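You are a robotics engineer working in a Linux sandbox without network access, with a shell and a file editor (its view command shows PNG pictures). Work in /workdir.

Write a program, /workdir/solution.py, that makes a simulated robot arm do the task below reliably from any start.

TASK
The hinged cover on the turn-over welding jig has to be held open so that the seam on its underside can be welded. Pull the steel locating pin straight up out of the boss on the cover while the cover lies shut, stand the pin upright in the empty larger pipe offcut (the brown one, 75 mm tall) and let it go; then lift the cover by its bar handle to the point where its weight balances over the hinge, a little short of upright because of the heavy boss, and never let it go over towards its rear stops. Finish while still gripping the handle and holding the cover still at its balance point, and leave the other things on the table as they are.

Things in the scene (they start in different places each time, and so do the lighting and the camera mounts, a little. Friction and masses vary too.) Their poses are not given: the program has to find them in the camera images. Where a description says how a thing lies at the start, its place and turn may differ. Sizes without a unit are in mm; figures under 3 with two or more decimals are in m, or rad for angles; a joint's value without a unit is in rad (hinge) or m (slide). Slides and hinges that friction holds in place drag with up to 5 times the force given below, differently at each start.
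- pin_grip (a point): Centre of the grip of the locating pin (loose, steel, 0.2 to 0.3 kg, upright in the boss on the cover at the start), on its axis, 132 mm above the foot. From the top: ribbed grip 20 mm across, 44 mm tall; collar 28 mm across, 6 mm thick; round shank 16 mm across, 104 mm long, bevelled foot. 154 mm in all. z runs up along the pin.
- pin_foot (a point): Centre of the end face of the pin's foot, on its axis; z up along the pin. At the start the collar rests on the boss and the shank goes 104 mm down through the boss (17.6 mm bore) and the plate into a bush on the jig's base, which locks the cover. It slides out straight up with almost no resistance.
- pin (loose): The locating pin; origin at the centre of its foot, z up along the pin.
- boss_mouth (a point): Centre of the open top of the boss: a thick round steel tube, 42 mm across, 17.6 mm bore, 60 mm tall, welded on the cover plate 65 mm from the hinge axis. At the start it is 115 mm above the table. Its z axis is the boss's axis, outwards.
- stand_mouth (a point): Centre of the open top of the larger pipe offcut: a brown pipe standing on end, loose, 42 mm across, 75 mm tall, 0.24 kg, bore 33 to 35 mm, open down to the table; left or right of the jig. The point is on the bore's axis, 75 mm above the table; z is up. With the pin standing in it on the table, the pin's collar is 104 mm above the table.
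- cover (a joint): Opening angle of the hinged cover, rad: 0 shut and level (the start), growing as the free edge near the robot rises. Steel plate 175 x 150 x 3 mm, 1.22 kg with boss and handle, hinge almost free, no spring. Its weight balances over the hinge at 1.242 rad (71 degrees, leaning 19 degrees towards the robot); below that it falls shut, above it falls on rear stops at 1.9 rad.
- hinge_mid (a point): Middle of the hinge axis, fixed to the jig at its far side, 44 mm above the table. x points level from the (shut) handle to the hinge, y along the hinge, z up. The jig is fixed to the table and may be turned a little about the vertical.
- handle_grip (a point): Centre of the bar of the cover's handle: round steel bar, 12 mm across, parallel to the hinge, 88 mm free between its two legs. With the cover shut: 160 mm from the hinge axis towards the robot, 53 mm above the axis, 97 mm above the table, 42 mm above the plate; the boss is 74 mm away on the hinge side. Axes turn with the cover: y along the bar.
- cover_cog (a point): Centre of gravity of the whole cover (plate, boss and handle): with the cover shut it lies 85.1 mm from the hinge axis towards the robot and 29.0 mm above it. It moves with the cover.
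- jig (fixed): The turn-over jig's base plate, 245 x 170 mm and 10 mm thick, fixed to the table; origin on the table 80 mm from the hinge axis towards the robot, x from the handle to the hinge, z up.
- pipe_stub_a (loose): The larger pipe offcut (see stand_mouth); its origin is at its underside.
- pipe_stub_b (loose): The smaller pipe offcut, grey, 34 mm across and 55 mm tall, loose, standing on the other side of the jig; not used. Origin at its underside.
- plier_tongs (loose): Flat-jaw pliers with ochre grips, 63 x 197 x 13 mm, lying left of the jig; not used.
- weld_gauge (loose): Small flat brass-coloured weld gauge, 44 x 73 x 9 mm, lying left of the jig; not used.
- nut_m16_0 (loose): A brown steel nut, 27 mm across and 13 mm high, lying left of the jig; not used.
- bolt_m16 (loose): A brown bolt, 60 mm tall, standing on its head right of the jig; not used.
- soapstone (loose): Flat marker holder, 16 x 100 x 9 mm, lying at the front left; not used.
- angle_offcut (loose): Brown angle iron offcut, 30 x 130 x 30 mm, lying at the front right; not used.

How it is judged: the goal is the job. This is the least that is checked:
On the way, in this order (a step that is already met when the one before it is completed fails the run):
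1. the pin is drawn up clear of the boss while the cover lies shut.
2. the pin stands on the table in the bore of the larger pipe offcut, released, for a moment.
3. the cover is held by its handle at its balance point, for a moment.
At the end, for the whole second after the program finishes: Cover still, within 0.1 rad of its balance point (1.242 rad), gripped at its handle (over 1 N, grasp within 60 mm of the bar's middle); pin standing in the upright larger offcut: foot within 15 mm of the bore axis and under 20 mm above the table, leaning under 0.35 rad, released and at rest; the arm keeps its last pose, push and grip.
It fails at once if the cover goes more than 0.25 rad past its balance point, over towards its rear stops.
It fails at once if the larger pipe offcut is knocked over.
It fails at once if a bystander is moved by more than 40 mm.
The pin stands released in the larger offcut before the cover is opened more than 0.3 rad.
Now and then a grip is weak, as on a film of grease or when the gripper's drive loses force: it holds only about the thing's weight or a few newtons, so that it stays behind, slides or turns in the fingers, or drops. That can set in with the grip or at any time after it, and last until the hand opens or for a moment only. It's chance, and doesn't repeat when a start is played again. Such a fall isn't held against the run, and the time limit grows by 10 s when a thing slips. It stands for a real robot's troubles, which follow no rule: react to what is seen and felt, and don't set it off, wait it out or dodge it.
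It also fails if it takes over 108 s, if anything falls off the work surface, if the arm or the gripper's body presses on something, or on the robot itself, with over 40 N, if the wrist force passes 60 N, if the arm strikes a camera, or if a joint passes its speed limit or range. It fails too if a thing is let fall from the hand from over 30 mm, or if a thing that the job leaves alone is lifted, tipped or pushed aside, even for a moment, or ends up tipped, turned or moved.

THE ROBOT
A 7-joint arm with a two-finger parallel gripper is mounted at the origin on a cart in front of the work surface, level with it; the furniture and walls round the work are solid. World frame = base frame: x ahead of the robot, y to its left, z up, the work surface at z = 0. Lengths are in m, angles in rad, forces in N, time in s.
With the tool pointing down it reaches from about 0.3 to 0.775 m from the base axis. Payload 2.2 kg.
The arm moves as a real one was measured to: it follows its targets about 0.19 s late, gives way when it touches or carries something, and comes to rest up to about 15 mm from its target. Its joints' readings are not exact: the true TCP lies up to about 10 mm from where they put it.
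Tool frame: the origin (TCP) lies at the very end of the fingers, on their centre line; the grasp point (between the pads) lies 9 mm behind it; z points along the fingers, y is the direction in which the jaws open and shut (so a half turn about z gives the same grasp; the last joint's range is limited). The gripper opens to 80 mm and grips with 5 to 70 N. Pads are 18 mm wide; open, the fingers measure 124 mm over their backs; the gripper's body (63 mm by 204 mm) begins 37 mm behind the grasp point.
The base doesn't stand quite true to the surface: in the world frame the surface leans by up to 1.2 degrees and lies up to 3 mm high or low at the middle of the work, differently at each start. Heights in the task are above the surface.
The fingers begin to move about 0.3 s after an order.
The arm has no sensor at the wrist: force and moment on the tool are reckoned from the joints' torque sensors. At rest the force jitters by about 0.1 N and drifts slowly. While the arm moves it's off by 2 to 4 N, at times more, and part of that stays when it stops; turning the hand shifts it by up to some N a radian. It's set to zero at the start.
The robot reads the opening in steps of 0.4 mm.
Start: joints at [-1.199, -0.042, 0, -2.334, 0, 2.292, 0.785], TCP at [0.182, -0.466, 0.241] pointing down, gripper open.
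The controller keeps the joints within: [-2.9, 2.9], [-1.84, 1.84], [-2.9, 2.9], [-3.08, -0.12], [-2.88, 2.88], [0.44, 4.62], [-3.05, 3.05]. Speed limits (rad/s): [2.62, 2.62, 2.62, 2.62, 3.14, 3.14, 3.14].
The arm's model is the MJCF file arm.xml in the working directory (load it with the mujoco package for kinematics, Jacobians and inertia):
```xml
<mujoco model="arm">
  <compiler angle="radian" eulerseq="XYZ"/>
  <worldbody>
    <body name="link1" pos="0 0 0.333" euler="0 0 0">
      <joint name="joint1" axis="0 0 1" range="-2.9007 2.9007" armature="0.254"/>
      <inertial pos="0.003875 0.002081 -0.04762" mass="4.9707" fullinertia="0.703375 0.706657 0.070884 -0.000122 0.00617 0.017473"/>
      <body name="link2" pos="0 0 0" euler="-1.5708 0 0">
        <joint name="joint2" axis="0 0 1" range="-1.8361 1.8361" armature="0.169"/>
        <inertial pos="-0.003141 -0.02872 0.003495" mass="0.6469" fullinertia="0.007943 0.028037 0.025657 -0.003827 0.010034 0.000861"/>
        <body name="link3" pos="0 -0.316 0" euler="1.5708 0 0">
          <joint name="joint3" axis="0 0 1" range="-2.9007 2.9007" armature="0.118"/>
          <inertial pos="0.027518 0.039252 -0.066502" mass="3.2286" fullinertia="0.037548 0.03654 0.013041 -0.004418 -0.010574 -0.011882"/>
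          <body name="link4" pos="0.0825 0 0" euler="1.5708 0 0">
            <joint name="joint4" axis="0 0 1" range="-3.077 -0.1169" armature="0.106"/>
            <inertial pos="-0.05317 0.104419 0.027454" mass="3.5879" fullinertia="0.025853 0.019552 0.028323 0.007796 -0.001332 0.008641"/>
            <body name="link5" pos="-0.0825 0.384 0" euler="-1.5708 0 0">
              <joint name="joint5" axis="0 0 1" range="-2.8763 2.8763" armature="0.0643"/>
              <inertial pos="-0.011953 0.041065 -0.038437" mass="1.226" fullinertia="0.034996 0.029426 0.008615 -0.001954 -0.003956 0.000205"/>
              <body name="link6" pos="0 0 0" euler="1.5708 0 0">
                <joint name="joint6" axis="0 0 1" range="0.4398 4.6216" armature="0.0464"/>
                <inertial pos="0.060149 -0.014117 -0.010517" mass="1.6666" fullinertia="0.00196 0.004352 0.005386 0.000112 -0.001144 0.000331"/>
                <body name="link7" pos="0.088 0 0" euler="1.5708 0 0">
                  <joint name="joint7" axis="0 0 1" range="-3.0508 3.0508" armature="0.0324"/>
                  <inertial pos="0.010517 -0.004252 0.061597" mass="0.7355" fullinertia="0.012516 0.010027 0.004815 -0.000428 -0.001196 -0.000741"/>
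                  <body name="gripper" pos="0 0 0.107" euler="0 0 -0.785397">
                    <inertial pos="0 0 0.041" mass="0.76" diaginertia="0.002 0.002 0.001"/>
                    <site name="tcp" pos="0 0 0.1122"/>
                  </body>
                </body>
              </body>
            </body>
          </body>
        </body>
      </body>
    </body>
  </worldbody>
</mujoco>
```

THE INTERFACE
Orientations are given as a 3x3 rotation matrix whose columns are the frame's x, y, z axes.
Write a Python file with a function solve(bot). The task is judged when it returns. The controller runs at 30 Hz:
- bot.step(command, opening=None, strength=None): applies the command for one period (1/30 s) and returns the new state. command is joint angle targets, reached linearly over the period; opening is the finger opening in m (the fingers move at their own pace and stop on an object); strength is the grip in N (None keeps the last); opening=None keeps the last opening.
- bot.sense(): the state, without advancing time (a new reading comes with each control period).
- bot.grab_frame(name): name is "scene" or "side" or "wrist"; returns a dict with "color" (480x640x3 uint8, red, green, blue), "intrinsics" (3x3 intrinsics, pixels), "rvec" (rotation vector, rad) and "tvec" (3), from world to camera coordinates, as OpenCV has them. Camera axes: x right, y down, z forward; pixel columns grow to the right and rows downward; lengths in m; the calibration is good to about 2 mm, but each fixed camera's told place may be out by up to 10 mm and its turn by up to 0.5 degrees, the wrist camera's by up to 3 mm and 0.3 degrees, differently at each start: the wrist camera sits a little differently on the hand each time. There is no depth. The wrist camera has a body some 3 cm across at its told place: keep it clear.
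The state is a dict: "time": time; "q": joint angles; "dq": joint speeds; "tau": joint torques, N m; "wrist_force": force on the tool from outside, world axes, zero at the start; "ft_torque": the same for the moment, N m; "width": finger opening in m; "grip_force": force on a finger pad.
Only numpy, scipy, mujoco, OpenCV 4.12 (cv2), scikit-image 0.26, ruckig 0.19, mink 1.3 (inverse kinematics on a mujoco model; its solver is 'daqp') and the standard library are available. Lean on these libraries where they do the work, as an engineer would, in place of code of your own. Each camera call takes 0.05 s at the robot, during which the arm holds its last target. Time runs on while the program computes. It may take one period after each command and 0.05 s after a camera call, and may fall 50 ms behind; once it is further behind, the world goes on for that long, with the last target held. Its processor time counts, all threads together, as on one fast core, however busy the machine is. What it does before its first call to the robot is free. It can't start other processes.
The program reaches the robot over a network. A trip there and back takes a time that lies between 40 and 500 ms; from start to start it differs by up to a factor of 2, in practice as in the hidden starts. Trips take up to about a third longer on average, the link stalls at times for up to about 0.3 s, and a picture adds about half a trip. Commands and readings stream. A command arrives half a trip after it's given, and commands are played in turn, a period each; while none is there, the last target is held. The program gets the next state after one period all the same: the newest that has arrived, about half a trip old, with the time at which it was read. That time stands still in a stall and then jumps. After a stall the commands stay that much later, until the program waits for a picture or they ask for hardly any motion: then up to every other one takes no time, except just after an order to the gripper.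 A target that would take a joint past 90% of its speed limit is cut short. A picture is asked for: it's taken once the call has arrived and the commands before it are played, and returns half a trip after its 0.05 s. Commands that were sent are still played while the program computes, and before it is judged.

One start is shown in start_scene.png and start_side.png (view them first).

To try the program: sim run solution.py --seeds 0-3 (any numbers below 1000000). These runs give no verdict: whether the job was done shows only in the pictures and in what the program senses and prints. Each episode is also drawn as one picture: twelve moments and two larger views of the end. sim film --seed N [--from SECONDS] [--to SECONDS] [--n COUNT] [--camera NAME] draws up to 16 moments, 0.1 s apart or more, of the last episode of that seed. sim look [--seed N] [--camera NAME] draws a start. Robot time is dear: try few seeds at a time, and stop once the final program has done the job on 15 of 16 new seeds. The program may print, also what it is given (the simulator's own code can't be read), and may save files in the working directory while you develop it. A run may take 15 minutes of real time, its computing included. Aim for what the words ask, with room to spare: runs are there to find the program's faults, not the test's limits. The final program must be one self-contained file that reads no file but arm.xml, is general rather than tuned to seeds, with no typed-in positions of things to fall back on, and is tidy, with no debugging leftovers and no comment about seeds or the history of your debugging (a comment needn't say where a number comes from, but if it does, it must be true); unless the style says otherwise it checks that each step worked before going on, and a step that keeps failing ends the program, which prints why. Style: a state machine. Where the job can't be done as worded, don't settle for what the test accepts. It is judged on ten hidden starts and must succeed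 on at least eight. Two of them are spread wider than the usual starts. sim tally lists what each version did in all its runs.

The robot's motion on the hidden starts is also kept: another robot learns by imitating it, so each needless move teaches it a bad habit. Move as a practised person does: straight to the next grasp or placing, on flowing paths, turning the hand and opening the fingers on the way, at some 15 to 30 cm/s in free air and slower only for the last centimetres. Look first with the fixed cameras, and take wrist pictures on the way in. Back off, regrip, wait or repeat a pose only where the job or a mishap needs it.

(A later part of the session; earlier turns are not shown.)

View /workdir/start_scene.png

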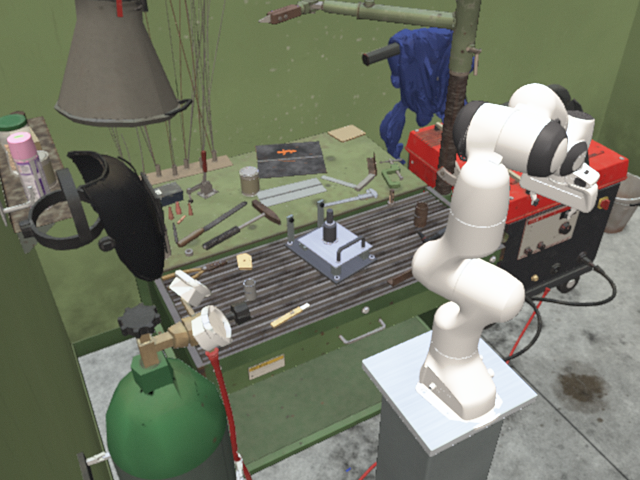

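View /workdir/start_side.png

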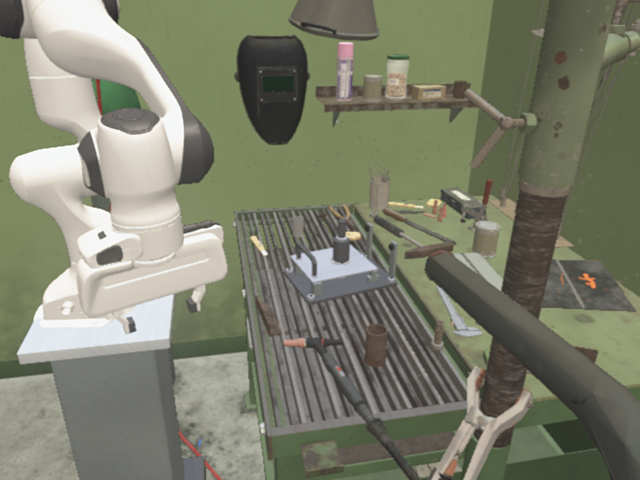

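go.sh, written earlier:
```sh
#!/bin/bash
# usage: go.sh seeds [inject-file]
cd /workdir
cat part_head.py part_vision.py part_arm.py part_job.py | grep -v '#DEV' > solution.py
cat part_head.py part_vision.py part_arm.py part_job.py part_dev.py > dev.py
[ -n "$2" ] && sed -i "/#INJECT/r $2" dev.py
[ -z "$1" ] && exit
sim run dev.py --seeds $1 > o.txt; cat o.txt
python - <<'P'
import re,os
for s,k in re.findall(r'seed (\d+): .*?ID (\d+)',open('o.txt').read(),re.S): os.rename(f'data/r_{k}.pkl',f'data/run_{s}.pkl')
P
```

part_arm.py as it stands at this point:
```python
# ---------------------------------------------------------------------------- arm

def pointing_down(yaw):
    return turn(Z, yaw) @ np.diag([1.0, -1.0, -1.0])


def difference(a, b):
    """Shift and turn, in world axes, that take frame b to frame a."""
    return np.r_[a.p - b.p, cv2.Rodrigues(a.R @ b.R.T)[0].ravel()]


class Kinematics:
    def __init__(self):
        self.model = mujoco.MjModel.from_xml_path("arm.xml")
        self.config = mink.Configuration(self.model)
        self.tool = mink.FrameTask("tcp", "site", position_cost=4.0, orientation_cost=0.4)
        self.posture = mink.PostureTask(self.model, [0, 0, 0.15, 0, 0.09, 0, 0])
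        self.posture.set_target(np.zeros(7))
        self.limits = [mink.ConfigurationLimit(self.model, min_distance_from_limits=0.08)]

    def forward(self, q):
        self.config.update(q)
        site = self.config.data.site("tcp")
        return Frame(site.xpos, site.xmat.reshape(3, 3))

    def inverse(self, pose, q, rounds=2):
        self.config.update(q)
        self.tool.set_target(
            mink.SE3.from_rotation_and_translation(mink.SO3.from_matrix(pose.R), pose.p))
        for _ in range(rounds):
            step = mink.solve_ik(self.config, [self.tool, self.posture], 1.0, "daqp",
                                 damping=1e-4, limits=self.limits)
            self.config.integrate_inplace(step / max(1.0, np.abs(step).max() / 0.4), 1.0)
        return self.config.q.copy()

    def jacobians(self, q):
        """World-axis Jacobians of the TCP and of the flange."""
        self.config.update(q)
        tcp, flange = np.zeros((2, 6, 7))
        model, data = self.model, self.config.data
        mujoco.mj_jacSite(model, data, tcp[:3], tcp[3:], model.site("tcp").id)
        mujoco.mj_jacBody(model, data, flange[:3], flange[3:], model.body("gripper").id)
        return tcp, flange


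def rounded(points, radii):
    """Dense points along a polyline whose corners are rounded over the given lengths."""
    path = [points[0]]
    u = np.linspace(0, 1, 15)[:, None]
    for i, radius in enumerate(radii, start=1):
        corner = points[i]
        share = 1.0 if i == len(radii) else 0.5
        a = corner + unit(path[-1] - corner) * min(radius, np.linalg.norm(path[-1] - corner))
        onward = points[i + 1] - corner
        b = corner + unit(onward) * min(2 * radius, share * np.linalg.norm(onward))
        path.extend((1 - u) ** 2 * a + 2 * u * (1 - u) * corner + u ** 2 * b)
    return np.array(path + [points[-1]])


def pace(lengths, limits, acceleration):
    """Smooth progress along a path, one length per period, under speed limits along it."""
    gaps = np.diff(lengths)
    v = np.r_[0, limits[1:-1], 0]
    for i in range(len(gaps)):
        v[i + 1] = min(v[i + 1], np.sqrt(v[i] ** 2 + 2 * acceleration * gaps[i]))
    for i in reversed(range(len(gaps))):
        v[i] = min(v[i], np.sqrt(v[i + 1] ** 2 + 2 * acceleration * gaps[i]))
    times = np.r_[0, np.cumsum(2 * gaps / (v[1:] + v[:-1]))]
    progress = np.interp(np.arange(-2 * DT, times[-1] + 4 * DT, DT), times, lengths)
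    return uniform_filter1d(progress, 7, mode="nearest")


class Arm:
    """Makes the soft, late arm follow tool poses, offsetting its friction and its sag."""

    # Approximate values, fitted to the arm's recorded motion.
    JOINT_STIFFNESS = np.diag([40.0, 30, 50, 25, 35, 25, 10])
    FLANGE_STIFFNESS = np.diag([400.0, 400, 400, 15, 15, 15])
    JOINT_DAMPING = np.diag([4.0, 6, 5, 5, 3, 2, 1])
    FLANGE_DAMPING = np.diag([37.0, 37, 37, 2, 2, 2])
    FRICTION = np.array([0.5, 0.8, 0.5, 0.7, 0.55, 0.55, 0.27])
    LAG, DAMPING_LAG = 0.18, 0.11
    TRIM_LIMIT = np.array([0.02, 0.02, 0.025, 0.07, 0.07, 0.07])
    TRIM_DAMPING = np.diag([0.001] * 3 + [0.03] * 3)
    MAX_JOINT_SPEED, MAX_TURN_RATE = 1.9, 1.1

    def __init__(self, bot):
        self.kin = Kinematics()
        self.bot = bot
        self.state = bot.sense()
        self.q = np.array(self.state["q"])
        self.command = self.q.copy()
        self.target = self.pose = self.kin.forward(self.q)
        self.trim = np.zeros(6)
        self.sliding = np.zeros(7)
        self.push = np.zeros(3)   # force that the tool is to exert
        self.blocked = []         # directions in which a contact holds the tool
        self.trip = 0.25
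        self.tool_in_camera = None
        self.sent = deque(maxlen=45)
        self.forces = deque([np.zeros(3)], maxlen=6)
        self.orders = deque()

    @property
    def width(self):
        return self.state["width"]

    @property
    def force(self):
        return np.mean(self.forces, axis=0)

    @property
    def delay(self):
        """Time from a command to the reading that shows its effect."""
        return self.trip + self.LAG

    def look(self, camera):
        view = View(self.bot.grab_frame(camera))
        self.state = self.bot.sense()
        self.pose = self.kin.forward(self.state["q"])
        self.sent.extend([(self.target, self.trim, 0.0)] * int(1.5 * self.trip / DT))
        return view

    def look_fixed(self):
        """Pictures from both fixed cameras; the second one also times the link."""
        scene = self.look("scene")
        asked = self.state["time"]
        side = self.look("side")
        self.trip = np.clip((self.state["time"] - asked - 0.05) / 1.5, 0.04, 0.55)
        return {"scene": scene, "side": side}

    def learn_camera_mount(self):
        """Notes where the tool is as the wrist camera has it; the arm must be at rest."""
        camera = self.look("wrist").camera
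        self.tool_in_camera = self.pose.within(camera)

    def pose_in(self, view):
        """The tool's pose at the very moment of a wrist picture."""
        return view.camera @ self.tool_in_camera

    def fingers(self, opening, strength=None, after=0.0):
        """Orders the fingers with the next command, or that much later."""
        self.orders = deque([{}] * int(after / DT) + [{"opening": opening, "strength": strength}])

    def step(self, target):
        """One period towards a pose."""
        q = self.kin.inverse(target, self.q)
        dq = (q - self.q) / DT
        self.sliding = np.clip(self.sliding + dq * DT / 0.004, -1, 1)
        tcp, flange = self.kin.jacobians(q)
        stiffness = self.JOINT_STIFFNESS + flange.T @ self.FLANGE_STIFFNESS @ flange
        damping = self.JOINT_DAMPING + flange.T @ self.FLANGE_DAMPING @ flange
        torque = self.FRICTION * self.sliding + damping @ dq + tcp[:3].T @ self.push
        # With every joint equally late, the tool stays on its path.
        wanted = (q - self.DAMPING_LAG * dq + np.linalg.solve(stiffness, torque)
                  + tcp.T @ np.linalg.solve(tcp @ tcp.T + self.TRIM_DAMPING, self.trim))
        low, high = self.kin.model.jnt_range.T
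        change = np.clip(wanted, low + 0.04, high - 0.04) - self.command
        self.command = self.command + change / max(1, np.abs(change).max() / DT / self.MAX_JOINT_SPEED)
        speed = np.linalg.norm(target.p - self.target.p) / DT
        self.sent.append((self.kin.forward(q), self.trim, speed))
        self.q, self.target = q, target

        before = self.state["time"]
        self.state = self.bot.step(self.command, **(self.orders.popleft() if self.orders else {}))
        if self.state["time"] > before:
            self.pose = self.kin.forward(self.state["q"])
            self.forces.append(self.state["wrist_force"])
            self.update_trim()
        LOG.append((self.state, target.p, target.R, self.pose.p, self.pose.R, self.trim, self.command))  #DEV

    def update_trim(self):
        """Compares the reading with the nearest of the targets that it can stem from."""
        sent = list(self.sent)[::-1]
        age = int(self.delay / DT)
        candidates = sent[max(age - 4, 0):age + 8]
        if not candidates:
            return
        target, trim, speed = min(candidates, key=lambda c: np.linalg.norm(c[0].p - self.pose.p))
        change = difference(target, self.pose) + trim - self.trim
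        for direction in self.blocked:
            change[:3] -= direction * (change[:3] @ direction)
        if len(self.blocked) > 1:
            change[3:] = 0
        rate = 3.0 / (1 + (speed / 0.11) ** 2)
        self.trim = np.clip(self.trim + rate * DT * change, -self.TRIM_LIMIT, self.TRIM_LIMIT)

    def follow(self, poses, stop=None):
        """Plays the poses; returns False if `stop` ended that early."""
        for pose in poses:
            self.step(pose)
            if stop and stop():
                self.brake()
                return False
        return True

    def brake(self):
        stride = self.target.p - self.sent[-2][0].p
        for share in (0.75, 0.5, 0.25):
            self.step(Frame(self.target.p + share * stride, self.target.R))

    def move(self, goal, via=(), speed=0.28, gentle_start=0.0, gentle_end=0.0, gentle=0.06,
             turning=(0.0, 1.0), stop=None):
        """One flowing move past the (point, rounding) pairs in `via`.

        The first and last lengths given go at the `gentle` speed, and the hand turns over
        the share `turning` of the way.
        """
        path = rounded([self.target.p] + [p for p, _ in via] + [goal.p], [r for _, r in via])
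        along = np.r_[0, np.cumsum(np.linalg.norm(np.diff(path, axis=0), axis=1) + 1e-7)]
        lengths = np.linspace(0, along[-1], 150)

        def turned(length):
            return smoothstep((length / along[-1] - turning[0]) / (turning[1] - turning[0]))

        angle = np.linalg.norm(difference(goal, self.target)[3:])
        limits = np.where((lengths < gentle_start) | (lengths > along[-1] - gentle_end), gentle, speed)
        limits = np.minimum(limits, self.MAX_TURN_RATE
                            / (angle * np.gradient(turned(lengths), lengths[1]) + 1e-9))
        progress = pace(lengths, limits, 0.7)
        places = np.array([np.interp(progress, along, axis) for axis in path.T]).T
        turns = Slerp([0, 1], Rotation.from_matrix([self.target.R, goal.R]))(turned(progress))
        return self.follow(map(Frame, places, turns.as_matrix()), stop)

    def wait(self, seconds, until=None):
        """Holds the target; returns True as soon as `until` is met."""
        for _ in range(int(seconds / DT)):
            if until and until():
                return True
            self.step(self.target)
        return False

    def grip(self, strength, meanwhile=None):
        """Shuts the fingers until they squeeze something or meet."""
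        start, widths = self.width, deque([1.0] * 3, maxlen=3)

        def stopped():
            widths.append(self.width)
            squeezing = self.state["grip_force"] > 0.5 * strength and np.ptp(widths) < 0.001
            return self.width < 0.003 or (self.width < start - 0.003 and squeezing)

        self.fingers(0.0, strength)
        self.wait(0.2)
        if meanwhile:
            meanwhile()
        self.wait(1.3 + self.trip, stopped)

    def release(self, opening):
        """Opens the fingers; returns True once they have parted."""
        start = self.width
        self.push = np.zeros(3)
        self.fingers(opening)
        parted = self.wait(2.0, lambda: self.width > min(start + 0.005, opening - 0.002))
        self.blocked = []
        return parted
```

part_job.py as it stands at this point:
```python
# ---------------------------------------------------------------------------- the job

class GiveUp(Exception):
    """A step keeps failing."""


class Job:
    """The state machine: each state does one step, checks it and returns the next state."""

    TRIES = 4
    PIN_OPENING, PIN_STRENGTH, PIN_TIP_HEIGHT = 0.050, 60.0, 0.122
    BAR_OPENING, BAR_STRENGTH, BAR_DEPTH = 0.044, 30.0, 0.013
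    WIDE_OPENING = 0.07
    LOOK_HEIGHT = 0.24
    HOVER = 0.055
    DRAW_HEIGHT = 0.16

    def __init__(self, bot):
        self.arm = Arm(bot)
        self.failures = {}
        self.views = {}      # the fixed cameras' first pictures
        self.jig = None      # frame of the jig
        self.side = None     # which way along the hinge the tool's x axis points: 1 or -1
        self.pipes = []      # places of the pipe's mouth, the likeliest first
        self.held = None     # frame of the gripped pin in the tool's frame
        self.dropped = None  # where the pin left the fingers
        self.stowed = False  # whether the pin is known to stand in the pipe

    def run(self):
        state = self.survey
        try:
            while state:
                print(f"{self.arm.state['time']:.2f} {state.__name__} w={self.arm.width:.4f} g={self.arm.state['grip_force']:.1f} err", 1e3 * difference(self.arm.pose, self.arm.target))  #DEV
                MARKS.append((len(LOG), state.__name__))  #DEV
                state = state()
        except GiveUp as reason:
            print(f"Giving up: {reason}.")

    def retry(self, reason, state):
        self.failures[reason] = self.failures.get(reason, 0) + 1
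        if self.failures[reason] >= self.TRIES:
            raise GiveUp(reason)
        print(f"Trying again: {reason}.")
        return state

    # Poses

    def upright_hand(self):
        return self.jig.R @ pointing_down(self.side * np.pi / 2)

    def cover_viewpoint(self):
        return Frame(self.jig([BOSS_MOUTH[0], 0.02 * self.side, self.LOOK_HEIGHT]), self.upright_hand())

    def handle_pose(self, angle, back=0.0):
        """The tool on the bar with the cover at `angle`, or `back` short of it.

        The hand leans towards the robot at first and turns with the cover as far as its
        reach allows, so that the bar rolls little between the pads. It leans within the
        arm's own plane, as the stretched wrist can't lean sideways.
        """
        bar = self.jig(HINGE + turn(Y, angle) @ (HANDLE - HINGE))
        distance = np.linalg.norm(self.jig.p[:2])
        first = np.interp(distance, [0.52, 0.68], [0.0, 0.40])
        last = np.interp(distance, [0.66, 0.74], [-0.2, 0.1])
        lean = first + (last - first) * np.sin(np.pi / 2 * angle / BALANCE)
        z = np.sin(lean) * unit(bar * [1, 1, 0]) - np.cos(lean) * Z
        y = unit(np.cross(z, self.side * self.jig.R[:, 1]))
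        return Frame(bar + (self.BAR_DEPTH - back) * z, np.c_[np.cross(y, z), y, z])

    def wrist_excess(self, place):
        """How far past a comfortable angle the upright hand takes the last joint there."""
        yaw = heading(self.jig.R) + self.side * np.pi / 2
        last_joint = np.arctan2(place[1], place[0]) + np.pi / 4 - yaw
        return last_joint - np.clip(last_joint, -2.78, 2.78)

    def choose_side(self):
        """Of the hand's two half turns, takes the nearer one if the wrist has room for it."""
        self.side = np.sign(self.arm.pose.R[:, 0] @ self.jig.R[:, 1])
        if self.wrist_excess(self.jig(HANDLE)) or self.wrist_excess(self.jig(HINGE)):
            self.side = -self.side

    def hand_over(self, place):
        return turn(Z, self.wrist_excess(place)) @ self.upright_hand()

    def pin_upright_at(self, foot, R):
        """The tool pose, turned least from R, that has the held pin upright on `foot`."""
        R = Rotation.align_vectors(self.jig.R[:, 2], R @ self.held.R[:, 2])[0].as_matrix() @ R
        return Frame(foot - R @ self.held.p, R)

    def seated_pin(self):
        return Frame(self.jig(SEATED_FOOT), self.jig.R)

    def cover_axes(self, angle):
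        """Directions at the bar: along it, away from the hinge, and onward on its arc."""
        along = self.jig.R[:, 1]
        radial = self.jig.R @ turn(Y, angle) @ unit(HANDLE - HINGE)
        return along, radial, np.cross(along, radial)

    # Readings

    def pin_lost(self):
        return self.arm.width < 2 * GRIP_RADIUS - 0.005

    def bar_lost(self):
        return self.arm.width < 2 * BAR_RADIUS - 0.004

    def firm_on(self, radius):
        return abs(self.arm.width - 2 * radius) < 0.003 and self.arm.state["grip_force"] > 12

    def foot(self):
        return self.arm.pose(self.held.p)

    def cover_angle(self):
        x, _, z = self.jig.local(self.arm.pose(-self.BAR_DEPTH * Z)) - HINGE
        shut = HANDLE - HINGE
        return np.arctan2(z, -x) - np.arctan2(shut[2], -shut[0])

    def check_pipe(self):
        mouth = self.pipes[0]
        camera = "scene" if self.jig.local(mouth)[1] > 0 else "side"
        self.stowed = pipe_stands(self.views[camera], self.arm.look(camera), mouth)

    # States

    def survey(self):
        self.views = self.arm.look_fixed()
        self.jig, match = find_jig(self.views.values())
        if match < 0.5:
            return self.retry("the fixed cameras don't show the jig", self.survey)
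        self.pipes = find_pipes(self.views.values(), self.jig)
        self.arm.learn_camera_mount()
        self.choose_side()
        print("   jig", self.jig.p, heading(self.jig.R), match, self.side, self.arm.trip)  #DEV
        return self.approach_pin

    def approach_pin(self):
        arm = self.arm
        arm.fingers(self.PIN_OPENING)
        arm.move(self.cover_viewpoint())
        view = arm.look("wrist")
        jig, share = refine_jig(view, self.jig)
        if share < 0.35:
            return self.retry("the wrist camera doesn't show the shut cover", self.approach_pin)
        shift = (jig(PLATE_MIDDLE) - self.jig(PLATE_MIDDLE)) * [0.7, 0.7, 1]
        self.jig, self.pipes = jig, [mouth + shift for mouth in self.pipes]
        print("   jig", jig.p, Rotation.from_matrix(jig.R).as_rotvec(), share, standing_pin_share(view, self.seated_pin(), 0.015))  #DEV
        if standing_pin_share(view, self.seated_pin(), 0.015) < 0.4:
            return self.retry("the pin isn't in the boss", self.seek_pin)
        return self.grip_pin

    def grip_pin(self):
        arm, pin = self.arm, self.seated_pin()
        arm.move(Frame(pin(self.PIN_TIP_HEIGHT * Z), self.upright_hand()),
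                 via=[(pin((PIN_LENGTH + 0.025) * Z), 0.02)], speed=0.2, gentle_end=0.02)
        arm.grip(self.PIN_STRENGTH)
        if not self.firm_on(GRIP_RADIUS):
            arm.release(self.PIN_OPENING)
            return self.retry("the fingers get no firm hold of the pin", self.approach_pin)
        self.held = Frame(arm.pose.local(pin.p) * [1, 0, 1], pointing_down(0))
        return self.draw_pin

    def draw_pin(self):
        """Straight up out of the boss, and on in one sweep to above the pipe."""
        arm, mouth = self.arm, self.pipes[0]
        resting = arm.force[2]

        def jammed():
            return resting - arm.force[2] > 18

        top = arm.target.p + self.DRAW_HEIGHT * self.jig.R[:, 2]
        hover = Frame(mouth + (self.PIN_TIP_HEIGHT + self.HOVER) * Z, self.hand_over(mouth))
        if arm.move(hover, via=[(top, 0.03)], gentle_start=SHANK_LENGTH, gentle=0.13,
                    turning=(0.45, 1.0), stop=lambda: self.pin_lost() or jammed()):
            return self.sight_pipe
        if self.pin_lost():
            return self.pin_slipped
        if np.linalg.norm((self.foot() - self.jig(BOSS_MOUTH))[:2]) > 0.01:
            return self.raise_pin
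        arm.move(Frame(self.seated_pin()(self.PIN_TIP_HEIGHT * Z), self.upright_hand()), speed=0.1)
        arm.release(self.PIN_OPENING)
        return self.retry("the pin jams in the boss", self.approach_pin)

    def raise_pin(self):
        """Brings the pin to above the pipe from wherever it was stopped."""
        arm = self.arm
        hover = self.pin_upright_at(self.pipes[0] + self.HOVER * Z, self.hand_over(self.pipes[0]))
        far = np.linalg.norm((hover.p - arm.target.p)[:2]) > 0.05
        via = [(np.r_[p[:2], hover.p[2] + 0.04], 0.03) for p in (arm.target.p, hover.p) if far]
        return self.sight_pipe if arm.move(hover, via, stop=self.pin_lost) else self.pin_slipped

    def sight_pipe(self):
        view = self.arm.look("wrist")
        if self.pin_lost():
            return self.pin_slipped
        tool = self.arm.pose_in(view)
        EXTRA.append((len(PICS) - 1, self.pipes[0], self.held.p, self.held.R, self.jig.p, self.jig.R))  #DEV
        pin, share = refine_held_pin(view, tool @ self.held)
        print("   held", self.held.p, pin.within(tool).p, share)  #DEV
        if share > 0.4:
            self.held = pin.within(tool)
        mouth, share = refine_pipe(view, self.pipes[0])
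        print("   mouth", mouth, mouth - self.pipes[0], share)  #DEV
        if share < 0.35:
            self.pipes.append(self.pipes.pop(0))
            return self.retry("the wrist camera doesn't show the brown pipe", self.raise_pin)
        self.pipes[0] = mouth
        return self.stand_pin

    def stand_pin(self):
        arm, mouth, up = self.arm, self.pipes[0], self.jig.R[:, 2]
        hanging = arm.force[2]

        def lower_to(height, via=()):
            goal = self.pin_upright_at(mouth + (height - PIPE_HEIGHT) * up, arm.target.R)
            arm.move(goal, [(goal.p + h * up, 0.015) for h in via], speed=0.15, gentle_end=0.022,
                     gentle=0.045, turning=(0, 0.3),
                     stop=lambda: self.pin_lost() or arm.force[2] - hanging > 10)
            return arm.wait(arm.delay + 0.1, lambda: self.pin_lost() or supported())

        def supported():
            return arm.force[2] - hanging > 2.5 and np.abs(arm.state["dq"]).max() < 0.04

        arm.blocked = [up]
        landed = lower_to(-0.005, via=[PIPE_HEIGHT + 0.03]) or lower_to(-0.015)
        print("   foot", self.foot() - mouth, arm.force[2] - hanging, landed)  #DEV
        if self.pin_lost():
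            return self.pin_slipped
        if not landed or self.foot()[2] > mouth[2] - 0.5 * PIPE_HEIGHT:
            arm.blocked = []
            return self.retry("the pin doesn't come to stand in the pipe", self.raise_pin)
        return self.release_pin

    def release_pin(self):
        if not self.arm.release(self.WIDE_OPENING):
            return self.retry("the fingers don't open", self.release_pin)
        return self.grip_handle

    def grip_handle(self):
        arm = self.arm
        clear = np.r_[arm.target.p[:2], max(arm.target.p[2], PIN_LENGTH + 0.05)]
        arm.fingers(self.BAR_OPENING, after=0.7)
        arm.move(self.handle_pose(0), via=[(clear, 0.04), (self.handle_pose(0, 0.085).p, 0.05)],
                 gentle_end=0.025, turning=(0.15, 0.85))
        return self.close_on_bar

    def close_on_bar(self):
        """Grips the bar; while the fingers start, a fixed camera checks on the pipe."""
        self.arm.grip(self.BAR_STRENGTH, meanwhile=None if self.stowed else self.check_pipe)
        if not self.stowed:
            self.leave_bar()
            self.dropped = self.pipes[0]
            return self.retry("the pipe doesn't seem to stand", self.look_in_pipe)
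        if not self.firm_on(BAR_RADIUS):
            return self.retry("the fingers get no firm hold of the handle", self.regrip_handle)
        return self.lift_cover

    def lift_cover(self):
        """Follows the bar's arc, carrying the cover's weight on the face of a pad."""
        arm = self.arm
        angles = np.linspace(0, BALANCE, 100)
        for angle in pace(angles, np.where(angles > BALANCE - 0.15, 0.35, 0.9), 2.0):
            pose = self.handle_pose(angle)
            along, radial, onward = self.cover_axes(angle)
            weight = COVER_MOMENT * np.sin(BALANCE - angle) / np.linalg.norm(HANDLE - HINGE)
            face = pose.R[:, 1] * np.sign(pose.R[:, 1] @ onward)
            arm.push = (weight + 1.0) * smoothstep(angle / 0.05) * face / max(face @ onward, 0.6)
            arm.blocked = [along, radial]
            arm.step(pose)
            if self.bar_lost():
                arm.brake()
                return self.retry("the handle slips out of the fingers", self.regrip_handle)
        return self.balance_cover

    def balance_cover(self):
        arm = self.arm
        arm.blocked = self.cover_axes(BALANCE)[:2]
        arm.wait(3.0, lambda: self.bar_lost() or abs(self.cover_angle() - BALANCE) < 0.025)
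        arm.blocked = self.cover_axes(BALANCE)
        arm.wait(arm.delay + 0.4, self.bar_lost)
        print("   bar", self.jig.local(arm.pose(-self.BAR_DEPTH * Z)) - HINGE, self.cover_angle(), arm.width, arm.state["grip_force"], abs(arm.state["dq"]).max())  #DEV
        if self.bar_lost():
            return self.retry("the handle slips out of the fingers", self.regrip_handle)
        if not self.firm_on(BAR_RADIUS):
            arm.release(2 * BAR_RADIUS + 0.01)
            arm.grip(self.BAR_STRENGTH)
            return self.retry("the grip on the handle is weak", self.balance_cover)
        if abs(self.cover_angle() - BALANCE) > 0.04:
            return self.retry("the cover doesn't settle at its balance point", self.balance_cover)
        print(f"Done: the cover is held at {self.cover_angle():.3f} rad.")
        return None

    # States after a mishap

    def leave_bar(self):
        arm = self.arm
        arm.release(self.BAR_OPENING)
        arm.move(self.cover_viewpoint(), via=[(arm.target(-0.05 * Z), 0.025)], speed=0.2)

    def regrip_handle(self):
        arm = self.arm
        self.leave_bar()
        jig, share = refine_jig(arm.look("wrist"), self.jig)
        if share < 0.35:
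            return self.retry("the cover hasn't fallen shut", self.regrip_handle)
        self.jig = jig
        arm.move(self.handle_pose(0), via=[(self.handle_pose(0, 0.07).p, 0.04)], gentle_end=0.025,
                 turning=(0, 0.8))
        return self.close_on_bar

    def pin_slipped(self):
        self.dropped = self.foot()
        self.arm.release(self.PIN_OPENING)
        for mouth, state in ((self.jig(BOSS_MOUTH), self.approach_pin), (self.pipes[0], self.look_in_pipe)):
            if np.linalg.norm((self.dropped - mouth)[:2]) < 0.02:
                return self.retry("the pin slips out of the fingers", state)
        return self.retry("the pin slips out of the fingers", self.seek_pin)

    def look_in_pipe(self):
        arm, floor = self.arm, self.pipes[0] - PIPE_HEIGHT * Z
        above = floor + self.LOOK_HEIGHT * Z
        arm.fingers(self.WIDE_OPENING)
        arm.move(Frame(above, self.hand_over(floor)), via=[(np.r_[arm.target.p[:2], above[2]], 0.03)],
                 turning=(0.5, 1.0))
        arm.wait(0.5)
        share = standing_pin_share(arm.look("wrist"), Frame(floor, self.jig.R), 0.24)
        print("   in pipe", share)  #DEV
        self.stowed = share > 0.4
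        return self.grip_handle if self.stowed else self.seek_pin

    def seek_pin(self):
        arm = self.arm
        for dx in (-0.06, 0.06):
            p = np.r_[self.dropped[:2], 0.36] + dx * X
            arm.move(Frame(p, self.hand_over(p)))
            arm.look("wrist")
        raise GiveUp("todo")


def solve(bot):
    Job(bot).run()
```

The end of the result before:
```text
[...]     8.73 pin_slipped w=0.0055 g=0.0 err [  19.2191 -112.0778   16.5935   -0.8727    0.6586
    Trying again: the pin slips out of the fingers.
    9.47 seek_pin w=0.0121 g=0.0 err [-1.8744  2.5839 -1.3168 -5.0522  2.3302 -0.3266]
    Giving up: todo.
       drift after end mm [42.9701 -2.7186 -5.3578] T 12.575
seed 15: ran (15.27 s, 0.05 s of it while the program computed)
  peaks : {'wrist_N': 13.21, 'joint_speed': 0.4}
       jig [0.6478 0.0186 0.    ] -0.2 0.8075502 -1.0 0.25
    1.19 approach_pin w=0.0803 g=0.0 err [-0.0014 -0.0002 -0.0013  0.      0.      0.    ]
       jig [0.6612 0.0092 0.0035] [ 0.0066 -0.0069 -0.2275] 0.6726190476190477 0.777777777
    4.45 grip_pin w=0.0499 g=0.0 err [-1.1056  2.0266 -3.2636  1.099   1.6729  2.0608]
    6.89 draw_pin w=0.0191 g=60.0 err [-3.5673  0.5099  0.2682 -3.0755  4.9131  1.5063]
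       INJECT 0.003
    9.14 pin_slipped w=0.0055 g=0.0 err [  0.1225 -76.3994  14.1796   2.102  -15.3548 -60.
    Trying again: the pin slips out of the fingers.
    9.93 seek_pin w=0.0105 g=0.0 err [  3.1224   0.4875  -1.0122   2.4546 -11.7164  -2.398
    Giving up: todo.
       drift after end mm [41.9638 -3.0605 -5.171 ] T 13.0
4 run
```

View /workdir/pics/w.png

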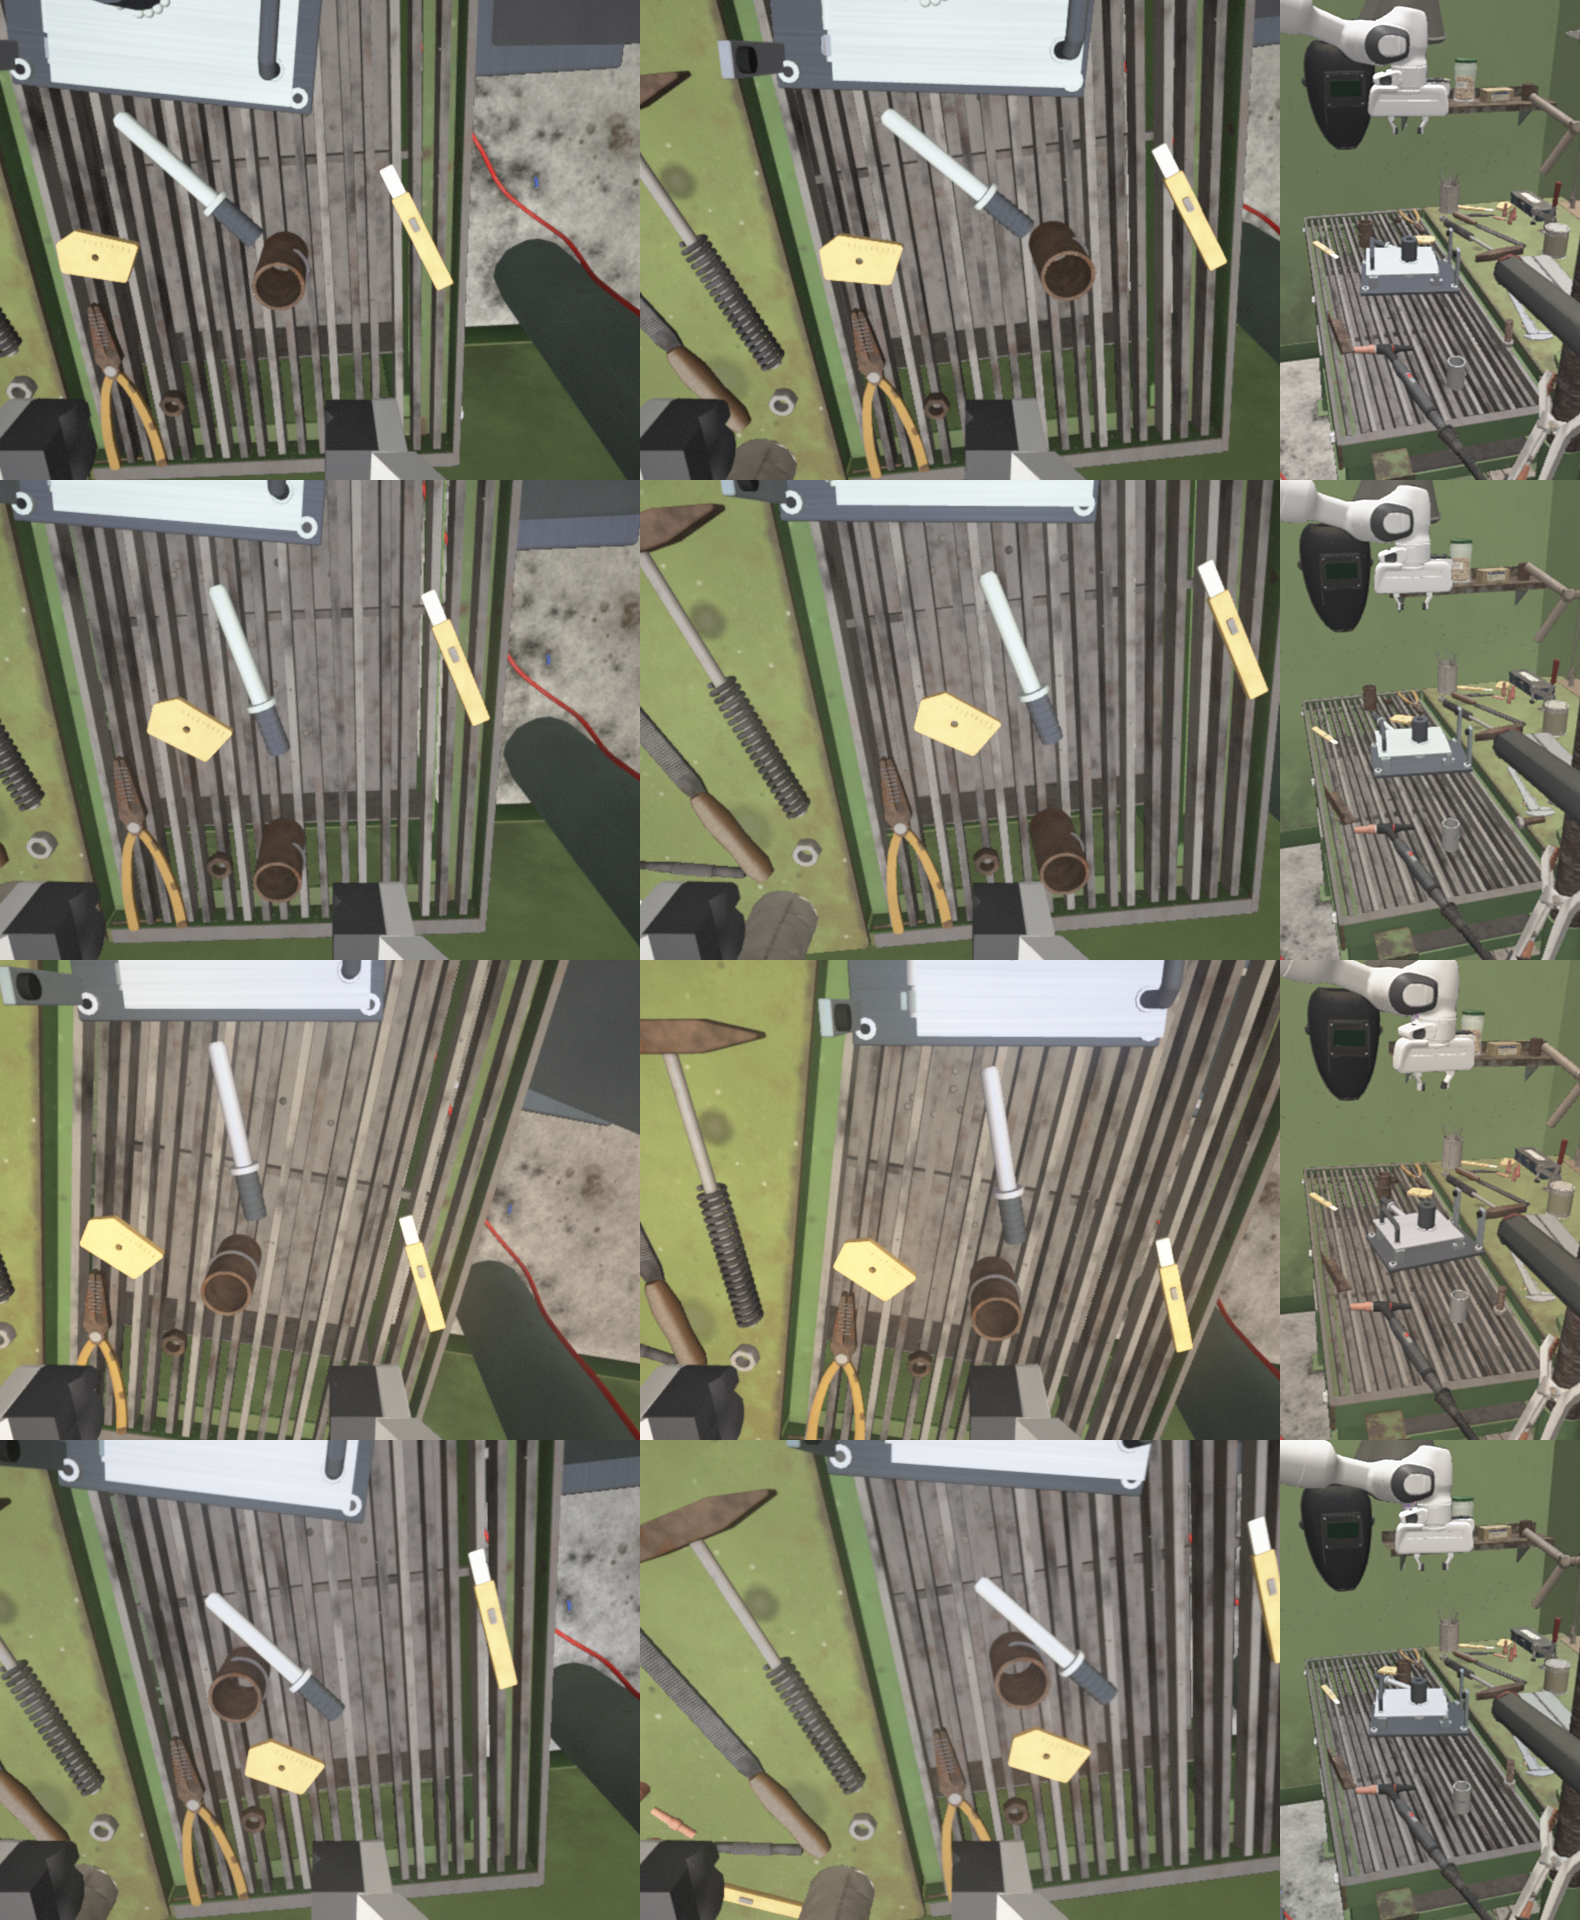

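```bash
cd /workdir; cp data/run_1[2-5].pkl keep/; python - <<'E'
s=open('part_vision.py').read()
s+='''def pin_between(foot, top):
    """The frame of a pin that isn't upright, with its y axis level."""
    z = unit(top - foot)
    y = unit(np.cross(Z, z))
    return Frame((foot + top - PIN_LENGTH * z) / 2, np.c_[np.cross(y, z), y, z])


def find_lying_pin(view, middle):
    """The frame of the fallen pin from one wrist picture, and the share of it found."""
    grid = Grid(middle, 0.22, 0.003)
    pins = [pin_between(-spoke, spoke) for spoke in ring(0, PIN_LENGTH / 2, 48)]
    solids = [(column(COLLAR_TOP * Z, SHANK_RADIUS, COLLAR_TOP), 1.0),
              (column(COLLAR_TOP * Z, COLLAR_RADIUS, COLLAR_TOP - SHANK_LENGTH), 1.0),
              (column(PIN_LENGTH * Z, GRIP_RADIUS, PIN_LENGTH - COLLAR_TOP), 0.0)]
    blue = np.ascontiguousarray(view.color[..., 2])
    score = grid.match(view, blue, [[(pin(c), shade) for c, shade in solids] for pin in pins], 0.09, 0.3)
    fits = []
    for k in np.argsort(score.max(axis=(1, 2)))[-6:]:
        pin = Frame(grid.best(score[k]) + pins[k].p, pins[k].R)
        eye = pin.local(view.eye)
        outline = np.vstack([
            rod_edges(BEVEL * Z, SHANK_LENGTH * Z, SHANK_RADIUS, eye, 12, 1),
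            rod_edges(SHANK_LENGTH * Z, COLLAR_TOP * Z, COLLAR_RADIUS, eye, 3, 1),
            rod_edges(COLLAR_TOP * Z, PIN_LENGTH * Z, GRIP_RADIUS, eye, 8, 0),
            line_edge(0.004 * Y, -0.004 * Y, 5, 1),
            line_edge(np.array([-0.011, -0.006, COLLAR_TOP]), np.array([-0.011, 0.006, COLLAR_TOP]), 9, 1)])
        fits.append(fit_outline(view, blue, outline, pin, [0.01, 0.01, 0.01, 0.1, 0.1, 1e-4], (10, 5, 3)))
    return max(fits, key=lambda fit: fit[1])


def triangulate(views, points):
    """The place nearest to each view's line of sight through its point."""
    rays = [unit(point - view.eye) for view, point in zip(views, points)]
    across = [np.eye(3) - np.outer(ray, ray) for ray in rays]
    return np.linalg.solve(sum(across), sum(a @ view.eye for a, view in zip(across, views)))


def coloured_things(view, middle):
    """Points on the brass, ochre and brown things that a wrist picture shows."""
    points = Grid(middle, 0.25, 0.008).points()
    brown = sample(cv2.blur(view.brownness(), (5, 5)), view.project(points))
    return points[brown - np.median(brown) > 0.04]


'''
open('part_vision.py','w').write(s)

s=open('part_arm.py').read()
s=s.replace('''        q = self.kin.inverse(target, self.q)
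        dq =''','''        self.drive(self.kin.inverse(target, self.q), target)

    def drive(self, q, target):
        dq =''')
s=s.replace('''    def jacobians(''','''    def posture_for(self, pose):
        """Joint angles for a pose, found afresh with the last joint within one turn."""
        bearing = np.arctan2(pose.p[1], pose.p[0])
        last = (bearing + np.pi / 4 - heading(pose.R) + np.pi) % (2 * np.pi) - np.pi
        return self.inverse(pose, [bearing, 0.3, 0, -2.0, 0, 2.4, np.clip(last, -2.9, 2.9)], rounds=25)

    def jacobians(''')
s=s.replace('''    def wait(''','''    def swing(self, goal):
        """Moves joint by joint, for large turns of the hand well above the table."""
        start, end = self.q, self.kin.posture_for(goal)
        span = max(np.abs((end - start) / [0.5, 0.6, 0.6, 0.8, 1.2, 1.2, 1.6]).max(), 0.3)
        for share in pace(np.linspace(0, 1, 50), np.full(50, 1 / span), 2.5 / span):
            self.drive(start + share * (end - start), goal)

    def wait(''')
s=s.replace("""        speed = np.linalg.norm(target.p - self.target.p) / DT
        self.sent.append((self.kin.forward(q), self.trim, speed))""","""        self.sent.append((self.kin.forward(q), self.trim, np.linalg.norm(tcp[:3] @ dq)))""")
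s=s.replace("[(self.target, self.trim, 0.0)]","[(self.kin.forward(self.q), self.trim, 0.0)]")
s=s.replace('''    def fingers(''','''    def room(self, pose, obstacles):
        """The gap between the obstacle points and the fingers, hand and camera at a pose."""
        camera = self.tool_in_camera.local(np.zeros(3))
        boxes = [(-0.010 * Z, [0.010, 0.034, 0.010]), (-0.033 * Z, [0.011, 0.043, 0.013]),
                 (-0.096 * Z, [0.032, 0.102, 0.050]), (camera, [0.02, 0.02, 0.02])]
        return min(gap_to_box(pose.local(obstacles), *box) for box in boxes)

    def fingers(''')
s=s.replace('''class Kinematics''','''def gap_to_box(points, middle, half):
    return (np.abs(points - middle) - half).max(axis=1).min()


class Kinematics''')
open('part_arm.py','w').write(s)

s=open('part_job.py').read()
a=s.index("    def look_in_pipe");b=s.index("def solve")
s=s[:a]+'''    def rise_to(self, height):
        arm = self.arm
        if arm.target.p[2] < height - 0.01:
            arm.move(Frame(np.r_[arm.target.p[:2], height], arm.target.R), speed=0.2)

    def look_in_pipe(self):
        arm, floor = self.arm, self.pipes[0] - PIPE_HEIGHT * Z
        arm.fingers(self.WIDE_OPENING)
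        self.rise_to(self.LOOK_HEIGHT)
        arm.swing(Frame(floor + self.LOOK_HEIGHT * Z, self.hand_over(floor)))
        share = standing_pin_share(arm.look("wrist"), Frame(floor, self.jig.R), 0.24)
        print("   in pipe", share)  #DEV
        self.stowed = share > 0.45
        return self.grip_handle if self.stowed else self.seek_pin

    def seek_pin(self):
        """Finds the fallen pin, and the pipe that it may have struck, from two viewpoints."""
        arm, views, pins, mouths = self.arm, [], [], []
        lost = "the fallen pin isn't to be seen"
        towards_jig = [0.4, 0.8, 0.0, 0.4][self.failures.get(lost, 0)]
        middle = (1 - towards_jig) * self.pipes[0] + towards_jig * self.jig(BOSS_MOUTH)
        middle[2] = self.jig.p[2] + GRIP_RADIUS
        self.rise_to(self.LOOK_HEIGHT)
        for offset in (0.03, -0.09):
            place = middle + offset * X + 0.33 * Z
            arm.swing(Frame(place + 0.05 * self.hand_over(place)[:, 0], self.hand_over(place)))
            arm.wait(0.3)
            views.append(arm.look("wrist"))
            pin, share = find_lying_pin(views[-1], middle)
            print("   lying", pin.p, pin.R[:, 2], share)  #DEV
            if share < 0.55:
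                return self.retry(lost, self.seek_pin)
            pins.append(pin)
            mouths.append(refine_pipe(views[-1], self.pipes[0]))
        if np.linalg.norm((pins[0](PIN_LENGTH * Z) - pins[1](PIN_LENGTH * Z))[:2]) > 0.015:
            return self.retry("the fallen pin keeps rolling", self.seek_pin)
        if all(share > 0.35 for _, share in mouths):
            self.pipes[0] = triangulate(views, [mouth for mouth, _ in mouths])
        self.lying = pin_between(*(triangulate(views, [pin(end * Z) for pin in pins])
                                   for end in (0, PIN_LENGTH)))
        print("   lying", self.lying.p, self.lying.R[:, 2], mouths, self.pipes[0])  #DEV
        jig = np.mgrid[-0.19:0.06:14j, -0.085:0.085:10j, 0.01:0.055:3j].reshape(3, -1).T
        self.obstacles = np.vstack(
            [self.jig(jig), self.jig(jig * [0.95, 0.75, 1] + BOSS_HEIGHT * Z), coloured_things(views[0], middle)]
            + [ring(self.pipes[0] - depth * Z, PIPE_RADIUS) for depth in np.linspace(0, 0.06, 4)])
        return self.pick_up_pin

    def lying_grasps(self, pin, length, lean):
        """Free grasps across a lying pin, the hand leaning towards the pin's head."""
        x, y, z = pin.R.T
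        approach = np.cos(lean) * x - np.sin(lean) * z
        poses = [Frame(pin(length * Z) + 0.006 * approach, np.c_[np.cross(jaw, approach), jaw, approach])
                 for jaw in (y, -y)]
        return [pose for pose in poses if self.arm.room(pose, self.obstacles) > 0.007
                and abs(self.arm.kin.posture_for(pose)[6]) < 2.8]

    def take_lying_pin(self, grasp):
        arm = self.arm
        back = grasp(-0.07 * Z)
        arm.fingers(0.04)
        self.rise_to(self.LOOK_HEIGHT)
        arm.swing(Frame(np.r_[back[:2], self.LOOK_HEIGHT], grasp.R))
        arm.move(grasp, via=[(back, 0.03)], speed=0.2, gentle_end=0.03)
        arm.grip(self.PIN_STRENGTH)
        self.held = self.lying.within(arm.pose)
        # The pads have squared the pin up between them.
        axis = unit(self.held.R[:, 2] * [1, 0, 1])
        self.held = Frame(self.held.p * [1, 0, 1], np.c_[np.cross(Y, axis), Y, axis])

    def shift_pin(self):
        """Lays the pin down close by, where the leaning hand has room to take it."""
        arm, pin = self.arm, self.lying
        grasps = [g for length in (0.085, 0.13, 0.06, 0.04) for g in self.lying_grasps(pin, length, 0.0)]
        level = self.pipes[0][2] - PIPE_HEIGHT + COLLAR_RADIUS
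        middle = np.r_[pin(PIN_LENGTH / 2 * Z)[:2], level]
        places = Grid(middle, 0.12, 0.02).points().reshape(-1, 3)
        for place in sorted(places, key=lambda p: np.linalg.norm(p - middle)) if grasps else ():
            half = PIN_LENGTH / 2 * unit(pin.R[:, 2] * [1, 1, 0])
            laid = pin_between(place - half, place + half)
            on_table = TABLE_X[0] + 0.12 < place[0] < TABLE_X[1] - 0.12 and abs(place[1]) < TABLE_Y[1] - 0.12
            around = laid.local(self.obstacles)
            goal = laid @ grasps[0].within(pin)
            if (on_table and gap_to_box(around, PIN_LENGTH / 2 * Z, [0.1, 0.03, 0.085]) > 0
                    and arm.room(goal, self.obstacles) > 0.007
                    and self.lying_grasps(laid, self.REGRIP_LENGTH + 0.01, self.REGRIP_LEAN)):
                break
        else:
            raise GiveUp("the fallen pin lies where the hand can't get at it")
        self.take_lying_pin(grasps[0])
        arm.move(goal, via=[(grasps[0].p + 0.12 * Z, 0.02), (goal.p + 0.12 * Z, 0.02)], speed=0.2,
                 gentle_end=0.02, turning=(0.3, 0.7))
        arm.wait(0.3)
        arm.release(0.04)
        return self.retry("the hand has no room at the fallen pin's head", self.seek_pin)

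    def pick_up_pin(self):
        """Takes the lying pin with a leaning hand, and leans the other way to right it."""
        arm, mouth = self.arm, self.pipes[0]
        grasps = self.lying_grasps(self.lying, self.REGRIP_LENGTH, self.REGRIP_LEAN)
        if not grasps:
            return self.shift_pin
        self.take_lying_pin(grasps[0])
        self.rise_to(0.3)
        if self.pin_lost():
            return self.pin_slipped
        camera_below = self.held.R[0, 2] < 0
        R = pointing_down(np.arctan2(mouth[1], mouth[0]) + np.pi * camera_below)
        arm.swing(self.pin_upright_at(mouth + 0.1 * Z, R))
        arm.wait(arm.delay + 0.5)
        return self.pin_slipped if self.pin_lost() else self.stand_pin


'''+s[b:]
s=s.replace("        self.dropped = None  # where the pin left the fingers\n","        self.lying = None    # frame of the pin after a fall\n        self.obstacles = []  # points on the things round the fallen pin\n")
s=s.replace("            self.dropped = self.pipes[0]\n","").replace("self.dropped","foot")
s=s.replace("    WIDE_OPENING =","    REGRIP_LENGTH, REGRIP_LEAN = 0.13, 0.55\n    WIDE_OPENING =")
s=s.replace('''self.release_pin)
        return self.grip_handle''','''self.release_pin)
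        leaning = self.arm.target.R[2, 2] > -0.9
        return self.look_in_pipe if leaning else self.grip_handle''')
open('part_job.py','w').write(s)
E
./go.sh; cat > t11.py <<'E'
from dev import *
import time
for s in range(12,16):
    L,P,Mk,E=pickle.load(open(f'keep/run_{s}.pkl','rb'))
    V=[View(P[0][1]),View(P[1][1])];j,_=find_jig(V);pp=find_pipes(V,j)[0];j,_=refine_jig(View(P[3][1]),j)
    mid=.6*pp+.4*j(BOSS_MOUTH);mid[2]=j.p[2]+.01;W=[View(P[i][1]) for i in(-4,-3)];t=time.process_time()
    F=[find_lying_pin(v,mid) for v in W];print(time.process_time()-t)
    for f,sh in F:print(f.p,f.R[:,2],sh)
    a,b=[triangulate(W,[f(e*Z) for f,_ in F]) for e in(0,.154)];print(s,j.local(a),j.local(b),np.linalg.norm(a-b))
    M=[refine_pipe(v,pp) for v in W];print(M,j.local(triangulate(W,[m[0] for m in M])),len(coloured_things(W[0],mid)))
    print('neg',find_lying_pin(View(P[3][1]),j(BOSS_MOUTH*[1,1,.1]))[1],find_lying_pin(W[0],mid-[.3,0,0])[1],find_lying_pin(W[1],mid+[.3,0,0])[1])
E
python t11.py | grep -v '   pipe'
```

```text
0.15147386800000007
[0.3305 0.2419 0.0144] [-0.0513  0.9867 -0.1542] 0.6666666666666666
[0.603  0.1669 0.0247] [-0.7428  0.6667  0.0607] 0.48333333333333334
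12 [-0.1151 -0.0157  0.6933] [-0.0851 -0.0527  0.6387] 0.07255977387670572
   rim 1.0647964 0.8375
   rim 1.0720899 0.9
[(array([0.5012, 0.2698, 0.079 ]), np.float64(0.8375)), (array([0.5018, 0.2684, 0.0772]), np.float64(0.9))] [-0.1731  0.2141  0.0743] 397
neg 0.3 0.6666666666666666 0.26666666666666666
0.15226568900000004
[0.5795 0.1654 0.0004] [-0.2257  0.9648 -0.1348] 0.8166666666666667
[0.5781 0.1605 0.0043] [-0.2915  0.9558 -0.0392] 0.7666666666666667
13 [-0.1037  0.1293  0.0049] [-0.1591  0.2535  0.0322] 0.13871465697735308
   rim 1.0044158 0.8625
   rim 1.0239916 0.8625
[(array([0.5407, 0.4011, 0.0816]), np.float64(0.8625)), (array([0.5418, 0.3999, 0.0802]), np.float64(0.8625))] [-0.1695  0.3633  0.0762] 341
neg 0.36666666666666664 0.6833333333333333 0.4666666666666667
0.15341623900000023
[0.597  0.0779 0.0138] [-0.3549  0.9341  0.0383] 0.6833333333333333
[0.5964 0.0762 0.0127] [-0.3472  0.9375  0.0245] 0.75
14 [-0.0496  0.0989  0.0126] [-0.0768  0.2516  0.0139] 0.1550820002039991
   rim 0.9791622 0.8625
   rim 1.0521526 0.9125
[(array([0.5526, 0.269 , 0.078 ]), np.float64(0.8625)), (array([0.5538, 0.267 , 0.0774]), np.float64(0.9125))] [-0.0575  0.2966  0.0723] 354
neg 0.55 0.5 0.6
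0.1598817020000003
[0.6346 0.1854 0.0033] [-0.5917  0.7985 -0.1113] 0.7666666666666667
[0.6365 0.1775 0.0123] [-0.6392  0.7662  0.0654] 0.95
15 [-0.0633  0.1643 -0.0087] [-0.1795  0.2445  0.0322] 0.14696608375055203
   rim 0.9468534 0.825
   rim 0.9238112 0.975
[(array([0.6122, 0.2463, 0.0865]), np.float64(0.825)), (array([0.6151, 0.2459, 0.0828]), np.float64(0.975))] [-0.099   0.2241  0.0715] 1290
neg 0.6 0.6333333333333333 0.5
```

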